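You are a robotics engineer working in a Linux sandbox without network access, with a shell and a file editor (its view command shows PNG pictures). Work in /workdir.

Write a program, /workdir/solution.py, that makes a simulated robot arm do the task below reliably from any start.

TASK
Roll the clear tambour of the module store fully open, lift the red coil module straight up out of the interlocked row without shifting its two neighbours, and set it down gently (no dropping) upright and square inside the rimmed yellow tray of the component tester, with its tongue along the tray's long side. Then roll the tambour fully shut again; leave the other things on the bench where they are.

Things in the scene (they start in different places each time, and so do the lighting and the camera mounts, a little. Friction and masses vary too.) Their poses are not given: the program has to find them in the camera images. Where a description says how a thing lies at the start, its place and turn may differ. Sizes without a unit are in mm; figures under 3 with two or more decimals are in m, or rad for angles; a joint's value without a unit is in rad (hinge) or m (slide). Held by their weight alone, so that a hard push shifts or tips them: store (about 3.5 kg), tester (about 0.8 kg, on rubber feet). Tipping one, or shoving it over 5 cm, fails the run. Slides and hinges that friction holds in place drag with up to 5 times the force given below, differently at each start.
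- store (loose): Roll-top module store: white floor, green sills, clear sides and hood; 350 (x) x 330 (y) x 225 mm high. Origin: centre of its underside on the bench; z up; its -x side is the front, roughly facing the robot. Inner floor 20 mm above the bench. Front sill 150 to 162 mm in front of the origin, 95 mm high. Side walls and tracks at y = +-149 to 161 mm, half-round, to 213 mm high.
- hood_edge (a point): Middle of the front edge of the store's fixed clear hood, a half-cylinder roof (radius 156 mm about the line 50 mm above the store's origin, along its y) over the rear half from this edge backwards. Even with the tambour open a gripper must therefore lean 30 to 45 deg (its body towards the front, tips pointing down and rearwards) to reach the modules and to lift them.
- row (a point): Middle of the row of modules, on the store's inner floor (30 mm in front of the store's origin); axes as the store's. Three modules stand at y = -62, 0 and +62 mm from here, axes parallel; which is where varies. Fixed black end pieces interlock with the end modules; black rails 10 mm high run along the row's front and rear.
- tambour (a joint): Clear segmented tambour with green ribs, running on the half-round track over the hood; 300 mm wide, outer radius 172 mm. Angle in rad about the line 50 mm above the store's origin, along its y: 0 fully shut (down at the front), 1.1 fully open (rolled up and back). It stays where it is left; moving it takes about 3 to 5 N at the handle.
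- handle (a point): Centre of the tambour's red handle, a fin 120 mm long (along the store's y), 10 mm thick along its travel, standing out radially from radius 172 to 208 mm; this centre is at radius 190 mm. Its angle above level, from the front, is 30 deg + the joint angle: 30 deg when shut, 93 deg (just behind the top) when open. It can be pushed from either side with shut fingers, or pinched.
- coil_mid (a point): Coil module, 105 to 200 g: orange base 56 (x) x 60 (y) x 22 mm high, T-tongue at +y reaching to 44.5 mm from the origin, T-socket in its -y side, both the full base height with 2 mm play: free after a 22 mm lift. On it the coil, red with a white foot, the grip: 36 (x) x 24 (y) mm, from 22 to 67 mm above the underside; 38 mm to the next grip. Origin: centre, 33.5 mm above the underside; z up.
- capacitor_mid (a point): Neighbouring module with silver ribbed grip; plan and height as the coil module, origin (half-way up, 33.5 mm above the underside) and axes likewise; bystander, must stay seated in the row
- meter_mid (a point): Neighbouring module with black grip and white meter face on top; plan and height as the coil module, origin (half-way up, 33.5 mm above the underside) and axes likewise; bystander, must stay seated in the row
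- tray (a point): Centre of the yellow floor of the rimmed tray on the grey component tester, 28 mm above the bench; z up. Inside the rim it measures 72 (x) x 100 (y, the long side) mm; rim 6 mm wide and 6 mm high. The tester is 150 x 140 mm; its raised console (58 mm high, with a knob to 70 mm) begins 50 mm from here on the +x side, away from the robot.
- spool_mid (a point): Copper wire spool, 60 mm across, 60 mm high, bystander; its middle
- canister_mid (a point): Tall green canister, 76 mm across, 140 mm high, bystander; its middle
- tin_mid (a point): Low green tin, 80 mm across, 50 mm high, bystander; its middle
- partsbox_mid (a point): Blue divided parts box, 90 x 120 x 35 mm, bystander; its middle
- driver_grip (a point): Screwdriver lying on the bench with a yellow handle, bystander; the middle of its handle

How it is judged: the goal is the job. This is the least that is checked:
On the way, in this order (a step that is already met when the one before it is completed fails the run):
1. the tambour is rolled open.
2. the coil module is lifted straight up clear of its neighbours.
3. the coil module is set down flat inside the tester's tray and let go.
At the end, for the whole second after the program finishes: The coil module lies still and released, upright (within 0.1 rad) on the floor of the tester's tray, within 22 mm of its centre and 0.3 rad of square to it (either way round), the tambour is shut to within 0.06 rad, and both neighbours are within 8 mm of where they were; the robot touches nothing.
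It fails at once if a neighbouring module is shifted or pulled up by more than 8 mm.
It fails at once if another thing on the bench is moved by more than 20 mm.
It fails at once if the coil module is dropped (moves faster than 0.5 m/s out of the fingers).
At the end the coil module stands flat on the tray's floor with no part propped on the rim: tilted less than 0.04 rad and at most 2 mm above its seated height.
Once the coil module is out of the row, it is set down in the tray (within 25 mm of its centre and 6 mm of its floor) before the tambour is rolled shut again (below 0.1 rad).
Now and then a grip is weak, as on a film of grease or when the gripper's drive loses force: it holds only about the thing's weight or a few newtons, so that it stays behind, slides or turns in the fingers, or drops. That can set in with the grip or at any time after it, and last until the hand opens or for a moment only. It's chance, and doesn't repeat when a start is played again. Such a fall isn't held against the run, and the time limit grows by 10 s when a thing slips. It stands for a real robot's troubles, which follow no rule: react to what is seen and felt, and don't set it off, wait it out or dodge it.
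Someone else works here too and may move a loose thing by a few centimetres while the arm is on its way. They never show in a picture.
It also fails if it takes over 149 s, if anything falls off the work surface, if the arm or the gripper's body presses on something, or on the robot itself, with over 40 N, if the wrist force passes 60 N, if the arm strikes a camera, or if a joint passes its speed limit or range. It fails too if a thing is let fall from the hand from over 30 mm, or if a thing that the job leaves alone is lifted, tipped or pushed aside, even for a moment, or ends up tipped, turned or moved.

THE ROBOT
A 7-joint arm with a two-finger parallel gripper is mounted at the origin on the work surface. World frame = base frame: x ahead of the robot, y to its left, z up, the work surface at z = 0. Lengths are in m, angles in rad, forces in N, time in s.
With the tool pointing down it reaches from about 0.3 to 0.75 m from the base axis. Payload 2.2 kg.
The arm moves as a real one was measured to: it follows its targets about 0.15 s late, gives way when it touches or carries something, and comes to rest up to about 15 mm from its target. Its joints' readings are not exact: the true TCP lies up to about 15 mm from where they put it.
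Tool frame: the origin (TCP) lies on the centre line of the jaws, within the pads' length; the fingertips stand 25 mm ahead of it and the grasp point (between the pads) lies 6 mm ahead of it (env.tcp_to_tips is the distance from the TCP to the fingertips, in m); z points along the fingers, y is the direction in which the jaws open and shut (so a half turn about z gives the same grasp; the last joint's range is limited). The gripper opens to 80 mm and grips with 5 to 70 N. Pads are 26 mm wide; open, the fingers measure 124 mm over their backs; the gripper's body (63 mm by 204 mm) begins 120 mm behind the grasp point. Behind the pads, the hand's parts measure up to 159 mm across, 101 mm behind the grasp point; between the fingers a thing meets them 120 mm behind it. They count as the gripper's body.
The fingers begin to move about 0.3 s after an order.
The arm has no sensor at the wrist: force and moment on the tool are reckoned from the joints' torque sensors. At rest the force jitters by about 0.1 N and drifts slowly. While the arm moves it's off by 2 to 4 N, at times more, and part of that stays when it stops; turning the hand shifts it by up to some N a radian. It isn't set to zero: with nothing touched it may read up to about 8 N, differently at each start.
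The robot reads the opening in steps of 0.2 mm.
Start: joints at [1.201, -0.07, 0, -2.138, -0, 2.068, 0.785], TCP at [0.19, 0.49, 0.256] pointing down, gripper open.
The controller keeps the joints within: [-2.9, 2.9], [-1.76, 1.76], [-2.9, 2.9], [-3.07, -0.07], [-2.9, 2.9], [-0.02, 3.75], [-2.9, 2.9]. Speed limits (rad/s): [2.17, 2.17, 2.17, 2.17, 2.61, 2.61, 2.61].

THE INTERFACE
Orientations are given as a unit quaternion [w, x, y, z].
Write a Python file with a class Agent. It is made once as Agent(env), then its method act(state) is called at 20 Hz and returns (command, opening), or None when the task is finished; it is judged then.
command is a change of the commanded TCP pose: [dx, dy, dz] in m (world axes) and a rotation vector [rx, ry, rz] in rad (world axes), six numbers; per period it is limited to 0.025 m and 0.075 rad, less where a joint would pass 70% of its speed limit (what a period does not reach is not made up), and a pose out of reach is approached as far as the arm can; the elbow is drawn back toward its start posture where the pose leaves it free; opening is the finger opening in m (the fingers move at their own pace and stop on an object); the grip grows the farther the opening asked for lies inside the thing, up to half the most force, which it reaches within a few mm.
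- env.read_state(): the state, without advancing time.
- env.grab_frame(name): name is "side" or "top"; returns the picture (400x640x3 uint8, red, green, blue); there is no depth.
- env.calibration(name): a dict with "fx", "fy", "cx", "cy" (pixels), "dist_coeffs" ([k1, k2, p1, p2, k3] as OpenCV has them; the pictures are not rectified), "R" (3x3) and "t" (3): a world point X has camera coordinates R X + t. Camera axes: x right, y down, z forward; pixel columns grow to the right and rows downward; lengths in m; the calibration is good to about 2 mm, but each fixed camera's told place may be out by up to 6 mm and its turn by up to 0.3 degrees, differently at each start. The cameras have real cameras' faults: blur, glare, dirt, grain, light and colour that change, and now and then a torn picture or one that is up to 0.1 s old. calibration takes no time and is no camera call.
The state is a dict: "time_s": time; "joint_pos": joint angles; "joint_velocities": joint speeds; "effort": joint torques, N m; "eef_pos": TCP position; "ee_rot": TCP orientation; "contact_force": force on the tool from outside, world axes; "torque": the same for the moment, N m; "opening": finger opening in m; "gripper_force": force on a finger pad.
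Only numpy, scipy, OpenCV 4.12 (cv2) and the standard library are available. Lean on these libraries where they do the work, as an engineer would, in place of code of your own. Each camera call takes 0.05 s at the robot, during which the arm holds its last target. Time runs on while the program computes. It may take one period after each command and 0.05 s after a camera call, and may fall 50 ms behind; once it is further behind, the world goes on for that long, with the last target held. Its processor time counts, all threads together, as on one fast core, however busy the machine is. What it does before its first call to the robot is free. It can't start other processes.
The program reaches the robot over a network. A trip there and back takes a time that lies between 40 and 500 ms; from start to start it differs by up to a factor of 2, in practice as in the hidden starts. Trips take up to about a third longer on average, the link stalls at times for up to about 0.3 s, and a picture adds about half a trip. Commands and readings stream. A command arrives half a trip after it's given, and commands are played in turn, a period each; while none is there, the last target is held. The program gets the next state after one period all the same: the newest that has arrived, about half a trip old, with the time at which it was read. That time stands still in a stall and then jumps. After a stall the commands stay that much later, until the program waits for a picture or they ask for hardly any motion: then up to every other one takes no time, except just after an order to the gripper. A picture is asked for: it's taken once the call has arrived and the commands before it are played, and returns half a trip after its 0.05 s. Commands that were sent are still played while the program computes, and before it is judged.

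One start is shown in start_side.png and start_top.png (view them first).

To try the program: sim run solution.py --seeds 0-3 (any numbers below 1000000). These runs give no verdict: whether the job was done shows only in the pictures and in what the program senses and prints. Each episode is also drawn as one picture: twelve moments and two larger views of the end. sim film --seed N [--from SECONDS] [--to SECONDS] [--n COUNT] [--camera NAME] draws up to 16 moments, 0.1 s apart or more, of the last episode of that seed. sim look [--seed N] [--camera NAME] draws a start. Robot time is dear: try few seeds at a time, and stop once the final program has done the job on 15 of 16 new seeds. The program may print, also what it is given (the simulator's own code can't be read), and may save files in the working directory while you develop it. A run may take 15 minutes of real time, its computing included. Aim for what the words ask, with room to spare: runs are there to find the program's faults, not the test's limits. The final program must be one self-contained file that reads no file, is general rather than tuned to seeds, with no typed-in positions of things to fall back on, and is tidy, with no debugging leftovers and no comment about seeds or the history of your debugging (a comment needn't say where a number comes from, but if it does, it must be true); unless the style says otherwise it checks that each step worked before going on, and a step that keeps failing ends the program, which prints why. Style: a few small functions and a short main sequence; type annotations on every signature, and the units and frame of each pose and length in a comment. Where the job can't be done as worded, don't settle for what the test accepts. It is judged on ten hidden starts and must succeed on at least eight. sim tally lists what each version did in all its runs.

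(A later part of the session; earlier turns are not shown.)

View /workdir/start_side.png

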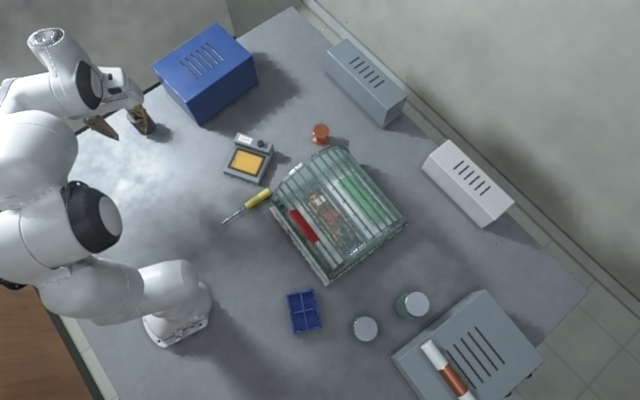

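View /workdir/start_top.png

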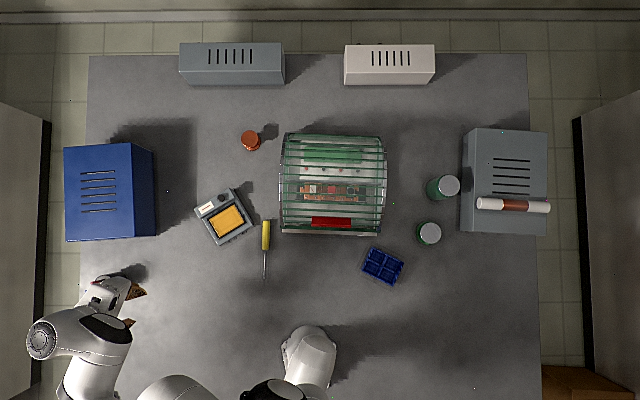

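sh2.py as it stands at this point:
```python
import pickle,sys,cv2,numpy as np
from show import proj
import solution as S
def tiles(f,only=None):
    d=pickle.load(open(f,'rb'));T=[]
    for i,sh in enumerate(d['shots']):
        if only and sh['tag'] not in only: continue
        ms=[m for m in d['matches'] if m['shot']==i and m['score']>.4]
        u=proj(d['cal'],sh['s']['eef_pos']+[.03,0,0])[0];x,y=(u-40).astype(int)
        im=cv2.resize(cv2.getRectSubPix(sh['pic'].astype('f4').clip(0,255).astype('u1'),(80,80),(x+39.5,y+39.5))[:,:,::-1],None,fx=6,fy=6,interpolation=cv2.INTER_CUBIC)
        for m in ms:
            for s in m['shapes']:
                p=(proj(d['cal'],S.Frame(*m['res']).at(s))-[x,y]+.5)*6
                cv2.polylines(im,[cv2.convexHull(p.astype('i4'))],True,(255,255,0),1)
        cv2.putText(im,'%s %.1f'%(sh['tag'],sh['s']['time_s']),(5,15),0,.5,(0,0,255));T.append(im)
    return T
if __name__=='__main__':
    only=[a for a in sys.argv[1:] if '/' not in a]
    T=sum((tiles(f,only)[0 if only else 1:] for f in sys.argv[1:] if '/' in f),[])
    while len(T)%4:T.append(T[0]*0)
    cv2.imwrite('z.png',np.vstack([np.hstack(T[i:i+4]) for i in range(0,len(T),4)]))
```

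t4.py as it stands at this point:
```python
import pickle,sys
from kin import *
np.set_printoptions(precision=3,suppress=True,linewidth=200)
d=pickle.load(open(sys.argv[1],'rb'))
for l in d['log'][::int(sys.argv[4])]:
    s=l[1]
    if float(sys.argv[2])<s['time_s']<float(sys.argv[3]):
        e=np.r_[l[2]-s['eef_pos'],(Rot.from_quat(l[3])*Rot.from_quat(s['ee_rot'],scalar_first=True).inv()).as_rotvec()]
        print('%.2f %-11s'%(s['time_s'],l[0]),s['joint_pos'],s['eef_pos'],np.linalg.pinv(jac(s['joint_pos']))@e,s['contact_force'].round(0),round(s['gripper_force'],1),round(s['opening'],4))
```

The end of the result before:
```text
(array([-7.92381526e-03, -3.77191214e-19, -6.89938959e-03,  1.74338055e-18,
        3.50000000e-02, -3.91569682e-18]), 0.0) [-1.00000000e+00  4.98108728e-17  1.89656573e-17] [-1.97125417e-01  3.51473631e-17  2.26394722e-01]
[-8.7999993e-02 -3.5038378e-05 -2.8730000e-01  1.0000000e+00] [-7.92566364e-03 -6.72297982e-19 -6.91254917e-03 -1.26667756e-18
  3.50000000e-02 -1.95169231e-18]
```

```bash
cd /workdir; cat solution.py dbg_tail.py > dbg.py; sim run dbg.py --seeds 16; sim run dbg.py --seeds 43; sim run dbg.py --seeds 3; sim tally | tail -2
```

```text
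seed 16: ran (92.13 s, 0.82 s of it while the program computed)
  peaks (forces smoothed over 0.04 s; joint_speed as a share of its limit): {'wrist_N': 10.93, 'joint_speed': 0.44}; upsets: ['tester was moved 20 mm at 47.0 s']
  printed:
        0.0 the tambour's handle   0.88 [ 409.8 -104.9  145. ] -0.107
        0.0 the row of modules     0.77 [ 509.5 -114.1   20. ] -0.107
            bias [ 0.   0.  -5.3]
       10.4 the fingers            0.95 [306.8 -86.6 233.6] 0.0
            bias [-5.6  0.3 -5.3]
       10.4 the tambour's handle   0.87 [ 410.1 -105.2  145. ] -0.1
       10.4 the row of modules     0.77 [ 509.6 -113.6   20. ] -0.1
            bias [-5.6  0.3 -5.6]
       10.4 the tambour's handle   0.87 [ 410.1 -105.2  145. ] -0.1
       10.4 the row of modules     0.77 [ 509.6 -113.6   20. ] -0.1
       10.4 the fingers            0.96 [306.8 -86.6 233.4] 0.0
            bias [-5.5  0.4 -5.6]
    drag [0.  0.  0.  2.4 2.3 2.2 2.2 2.2 2.2 2.3] 0.0030091043452290674
       24.9 the tambour's handle   0.92 [ 549.6 -117.8  239.7] -0.094
       24.9 the row of modules     0.89 [ 508.5 -114.6   20. ] -0.094
    tambour at 1.108 rad
       24.9 the tester's tray      0.96 [473.3 306.9  28. ] 0.482
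       24.9 the coil module upright 0.92 [ 508.8 -115.4   20. ] -0.094
       28.0 the fingers            0.96 [ 411.3 -107.8  132.4] 0.0
            bias [-8.2 -2.8 -5.6]
       28.0 the coil               0.92 [ 508.9 -115.2   20. ] -0.094
    coil top [-0.00217711  0.00472143 -0.00018793]
    grip 0.021912 34.97818887233734 [ 0.00065683 -0.00015215 -0.0004844 ]
       48.6 the held coil          0.90 [403.7 258.2  69.4] 0.482
            bias [-4.1 -7.5 -5.6]
    again 0.9627379179000854 [ 0.01908467 -0.00411386  0.        ]
       52.6 the tester's tray      0.97 [493.  302.5  28. ] 0.479
       57.6 the held coil          0.92 [414.7 264.8  69. ] 0.479
            bias [-7.1 -3.5 -5.6]
    again 0.9610331654548645 [1.10799359e-06 2.21321888e-04 0.00000000e+00]
    down [ 0.00237019 -0.00055798 -0.00013308]
       72.3 the coil module upright 0.88 [502.5 295.3  28. ] 0.479
    room to the rim: 2.9 and 8.5 mm 0.9474383592605591
       72.3 the tambour's handle   0.89 [ 549.8 -117.8  239.7] -0.091
       72.3 the row of modules     0.64 [ 508.9 -115.6   20. ] -0.091
       72.3 the fingers            0.96 [318.4 -82.7 236.7] 0.0
            bias [-5.8  2.4 -5.6]
    drag [0.  0.  0.  2.8 2.7 2.7 2.9 2.9 2.8 2.6 2.6 2.5 2.4] 0.0014916979893998446
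       90.0 the tambour's handle   0.95 [ 375.5 -100.3  145. ] -0.104
       90.0 the row of modules     0.55 [ 512.9 -116.2   20. ] -0.104
    tambour at -0.041 rad
    done
    data/r214396094.pkl
seed 16 drawn, picture: /workdir/pics/film_7_16.png
1 run
seed 43: ran (112.27 s, 0.8 s of it while the program computed)
  peaks (forces smoothed over 0.04 s; joint_speed as a share of its limit): {'wrist_N': 8.8, 'joint_speed': 0.35}
  printed:
        0.0 the tambour's handle   0.95 [ 459.5 -193.   145. ] 0.06
        0.0 the row of modules     0.77 [ 583.4 -184.1   20. ] 0.06
            bias [ 0.   0.  -5.8]
       11.8 the fingers            0.98 [ 387.  -187.5  234.9] 0.0
            bias [-2.   8.5 -5.8]
       11.8 the tambour's handle   0.95 [ 459.5 -193.   145. ] 0.062
       11.8 the row of modules     0.77 [ 583.5 -183.9   20. ] 0.062
            bias [-2.   8.5 -5.8]
       11.8 the tambour's handle   0.95 [ 459.5 -193.   145. ] 0.062
       11.8 the row of modules     0.77 [ 583.5 -183.9   20. ] 0.062
       11.8 the fingers            0.99 [ 387.  -187.7  234.9] 0.0
            bias [-2.   8.3 -5.8]
    drag [0.  0.  0.  2.5 2.4 2.4 2.3 2.3 2.3 2.4 2.3 2.2] 0.005483688767667363
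       27.4 the tambour's handle   0.89 [ 626.2 -180.4  239.7] 0.075
       27.4 the row of modules     0.90 [ 585.2 -181.9   20. ] 0.075
    tambour at 1.105 rad
       27.4 the tester's tray      0.94 [406.9 203.6  28. ] 0.875
       27.4 the coil module upright 0.96 [ 586.3 -183.9   20. ] 0.075
       30.8 the fingers            0.98 [ 488.3 -190.1  135.1] 0.0
            bias [-5.7  7.7 -5.8]
       30.8 the coil               0.95 [ 586.3 -183.9   20. ] 0.075
    coil top [ 0.00036532  0.00272088 -0.00062146]
    grip 0.023074 10.736723095178604 [6.48952107e-05 7.51847403e-04 9.94193488e-04]
       50.4 the coil module upright 0.96 [ 588.5 -184.    20. ] 0.075
       53.8 the fingers            0.97 [ 494.6 -191.6  133. ] 0.0
            bias [-6.3  7.9 -5.8]
       53.8 the coil               0.96 [ 588.3 -184.2   20. ] 0.075
    coil top [ 0.00129708  0.00054193 -0.00106352]
    grip 0.021414 34.98415991663933 [-0.00065138  0.00093985  0.00040222]
       75.7 the held coil          0.95 [368.4 162.3  67.9] 0.875
            bias [-11.    2.6  -5.8]
    again 0.9440779089927673 [0.00070098 0.00092737 0.        ]
    down [ 0.00147447  0.00080323 -0.0015048 ]
       90.5 the coil module upright 0.93 [416.8 203.1  28. ] 0.862
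    room to the rim: 1.9 and 11.3 mm 0.9289509654045105
       90.5 the tambour's handle   0.88 [ 626.4 -180.4  239.7] 0.074
       90.5 the row of modules     0.63 [ 585.2 -183.9   20. ] 0.074
       90.5 the fingers            0.98 [ 403.5 -187.7  233.4] 0.0
            bias [-1.6  9.  -5.8]
    drag [0.  0.  0.  2.2 2.2 2.3 2.3 2.4 2.6 2.6 2.5 2.5 2.4] 0.0028464279781099337
      109.9 the tambour's handle   0.96 [ 450.2 -191.7  145. ] 0.065
      109.9 the row of modules     0.49 [ 585.  -184.4   20. ] 0.065
    tambour at -0.005 rad
    done
    data/r214475601.pkl
seed 43 drawn, picture: /workdir/pics/film_8_43.png
1 run
seed 3: ran (99.89 s, 0.85 s of it while the program computed)
  peaks (forces smoothed over 0.04 s; joint_speed as a share of its limit): {'wrist_N': 8.24, 'joint_speed': 0.37}; upsets: ['tester was moved 25 mm at 50.1 s']
  printed:
        0.0 the tambour's handle   0.93 [ 517.1 -191.2  145. ] -0.019
        0.0 the row of modules     0.77 [ 647.7 -192.2   20. ] -0.019
            bias [ 0.   0.  -6.4]
       11.8 the fingers            0.98 [ 450.8 -189.4  235.7] 0.0
            bias [-0.8  2.3 -6.4]
       11.8 the tambour's handle   0.94 [ 517.1 -191.2  145. ] -0.017
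       11.8 the row of modules     0.76 [ 647.9 -191.9   20. ] -0.017
            bias [-0.8  2.3 -6.4]
       11.8 the tambour's handle   0.94 [ 517.1 -191.2  145. ] -0.017
       11.8 the row of modules     0.76 [ 647.9 -191.9   20. ] -0.017
       11.8 the fingers            0.99 [ 450.8 -189.3  235.7] 0.0
            bias [-0.9  2.4 -6.4]
    drag [0.  0.  0.  2.5 2.4 2.4 2.3 2.3 2.3 2.4 2.4 2.3] -0.0007291856696725845
       26.4 the tambour's handle   0.87 [ 684.1 -193.6  239.7] -0.019
       26.4 the row of modules     0.92 [ 643.6 -191.3   20. ] -0.019
    tambour at 1.102 rad
       26.4 the tester's tray      0.96 [483.3 345.8  28. ] 0.748
       26.4 the coil module upright 0.96 [ 645.3 -256.9   20. ] -0.019
       29.6 the fingers            0.95 [ 550.5 -254.8  135.6] 0.0
            bias [-1.   3.5 -6.4]
       29.6 the coil               0.96 [ 645.3 -256.8   20. ] -0.019
    coil top [-0.002073    0.00059586 -0.00071826]
    grip 0.021912 34.96244966983795 [0.00071023 0.00100833 0.00068758]
       51.6 the held coil          0.97 [414.2 278.3  67.5] 0.748
            bias [-5.7 -4.1 -6.4]
    again 0.7219979763031006 [-0.00610192  0.0148028   0.        ]
       56.3 the tester's tray      0.96 [470.7 367.5  28. ] 0.744
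       62.3 the held coil          0.95 [406.4 308.6  67.3] 0.744
            bias [-5.4 -3.2 -6.4]
    again 0.9629637002944946 [-8.99349549e-05  2.00776437e-04  0.00000000e+00]
    down [ 1.70530913e-03 -5.39649418e-06  2.58777726e-04]
       79.6 the coil module upright 0.88 [478.2 362.6  28. ] 0.747
    room to the rim: 6.1 and 11.1 mm 0.9612167477607727
       79.6 the tambour's handle   0.86 [ 684.3 -193.5  239.7] -0.013
       79.6 the row of modules     0.67 [ 643.7 -191.5   20. ] -0.013
       79.6 the fingers            0.97 [ 457.6 -175.9  235.8] 0.0
            bias [-1.1  2.5 -6.4]
    drag [0.  0.  0.  2.4 2.6 2.5 2.6 2.6 2.6 2.7 2.7 2.6 2.4] 0.0013898408427265967
       97.6 the tambour's handle   0.94 [ 509.5 -189.6  145. ] -0.009
       97.6 the row of modules     0.57 [ 644.3 -191.    20. ] -0.009
    tambour at -0.002 rad
    done
    data/r214545081.pkl
seed 3 drawn, picture: /workdir/pics/film_9_3.png
1 run
version 4, dbg.py: 3 runs, on seeds 3,16,43; peak wrist force 11 N, highest fall 0 mm, largest shift of a thing to be left alone 3 mm
The program as it stands hasn't run.
```

```bash
cd /workdir; python3 plot.py data/r214475601.pkl 26 92; cp z.png z2.png; python3 sh2.py data/r214396094.pkl data/r214475601.pkl data/r214545081.pkl grasp_module hover_at_tray; cat > tl.py <<'E'
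import pickle,sys,itertools
log=pickle.load(open(sys.argv[1],'rb'))['log'];o=[]
for k,g in itertools.groupby(log,key=lambda l:l[0]): o.append((k,next(g)[1]['time_s']))
print(' | '.join('%.0f %s %.1f'%(a[1],a[0],b[1]-a[1]) for a,b in zip(o,o[1:])))
E
python3 tl.py data/r214545081.pkl;  python3 t4.py data/r214475601.pkl 42.5 45 2 | cut -c1-20,140-
```

View /workdir/z2.png

View /workdir/z.png

View /workdir/pics/film_8_43.png

```text
0 find_.move 4.1 | 4 touch.move 0.5 | 5 settl.rest 1.5 | 6 settl.move 0.2 | 6 settl.rest 0.7 | 7 touch.creep 2.0 | 9 touch.move 0.3 | 9 step_.move 1.8 | 11 step_.rest 0.8 | 12 push_.move 2.5 | 14 settl.rest 0.6 | 15 roll_.push_ 4.8 | 20 push_.rest 1.0 | 21 push_.creep 2.3 | 23 push_.move 0.7 | 24 step_.move 1.7 | 25 step_.rest 1.0 | 26 grasp.move 2.4 | 29 grasp.rest 0.8 | 30 grasp.move 1.5 | 31 touch.move 0.5 | 31 settl.rest 0.9 | 32 touch.creep 1.5 | 34 touch.move 0.4 | 34 grasp.move 0.2 | 35 settl.rest 1.0 | 35 settl.move 0.3 | 36 settl.rest 0.8 | 37 grasp.move 1.5 | 38 settl.rest 0.7 | 39 settl.move 0.3 | 39 settl.rest 0.9 | 40 settl.move 0.3 | 40 settl.rest 0.7 | 41 finge.rest 1.1 | 42 trans.lift_ 0.1 | 42 lift_.move 2.4 | 45 withd.move 1.8 | 46 hover.move 4.5 | 51 hover.rest 0.8 | 52 hover.move 9.9 | 62 hover.rest 0.8 | 62 set_d.move 2.5 | 65 settl.rest 0.6 | 65 settl.move 0.3 | 66 settl.rest 0.6 | 66 settl.move 0.3 | 67 settl.rest 0.7 | 67 settl.move 0.1 | 67 settl.rest 0.9 | 68 set_d.creep 2.4 | 71 set_d.move 0.2 | 71 finge.rest 1.1 | 72 trans.move 1.1 | 73 withd.move 1.9 | 75 step_.move 3.3 | 78 step_.rest 1.2 | 80 roll_.move 1.8 | 81 push_.move 2.5 | 84 settl.rest 0.7 | 85 settl.move 0.2 | 85 settl.rest 0.8 | 86 roll_.push_ 4.9 | 91 push_.rest 0.8 | 91 push_.creep 4.0 | 95 push_.move 0.8 | 96 step_.move 0.7 | 97 step_.rest 0.8
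42.61 settl.rest  [-09] [ 1. -1. -0.] 0.0 0.042
42.69 settl.rest  [-09] [ 1. -1.  0.] 0.0 0.042
42.73 finge.rest  [-09] [ 1. -1.  1.] 0.0 0.042
42.90 finge.rest  [-1 ] [ 1. -1.  0.] 0.0 0.042
42.99 finge.rest  [-1 ] [ 2. -1.  0.] 0.0 0.042
43.09 finge.rest  [-11] [ 1. -1.  0.] 0.0 0.042
43.21 finge.rest  [-11] [ 2. -1.  0.] 0.0 0.042
43.31 finge.rest  [-12] [ 2. -1.  0.] 0.0 0.042
43.41 finge.rest  [-13] [ 2. -1.  0.] 0.0 0.042
43.49 finge.rest  [-13] [ 2. -1.  0.] 0.0 0.042
43.58 finge.rest  [-13] [ 2. -1.  0.] 0.0 0.042
43.70 finge.rest  [-14] [ 2. -1.  0.] 0.0 0.035
43.77 finge.rest  [-14] [ 2. -1.  0.] 0.0 0.0279
43.89 finge.rest  [-15] [ 1. -1.  2.] 35.0 0.0219
44.00 finge.rest  [-15] [ 1. -1.  1.] 19.5 0.0221
44.06 finge.rest  [-16] [ 1. -1.  0.] 7.1 0.0234
44.15 finge.rest  [-16] [ 1. -2.  0.] 6.4 0.0234
44.29 finge.rest  [-17] [ 1. -2.  0.] 6.4 0.0234
44.38 finge.rest  [-17] [ 1. -2.  0.] 6.4 0.0234
44.48 finge.rest  [-18] [ 1. -2. -0.] 6.4 0.0234
44.57 finge.rest  [-18] [ 1. -1. -0.] 6.4 0.0234
44.71 finge.rest  [-19] [ 1. -1. -0.] 2.8 0.0237
44.79 finge.rest  [-19] [ 2. -1. -0.] 0.0 0.0295
44.88 finge.rest  [-2 ] [ 2. -1. -1.] 0.0 0.0375
44.98 trans.move  [-23] [ 2. -1. -1.] 0.0 0.0415
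```

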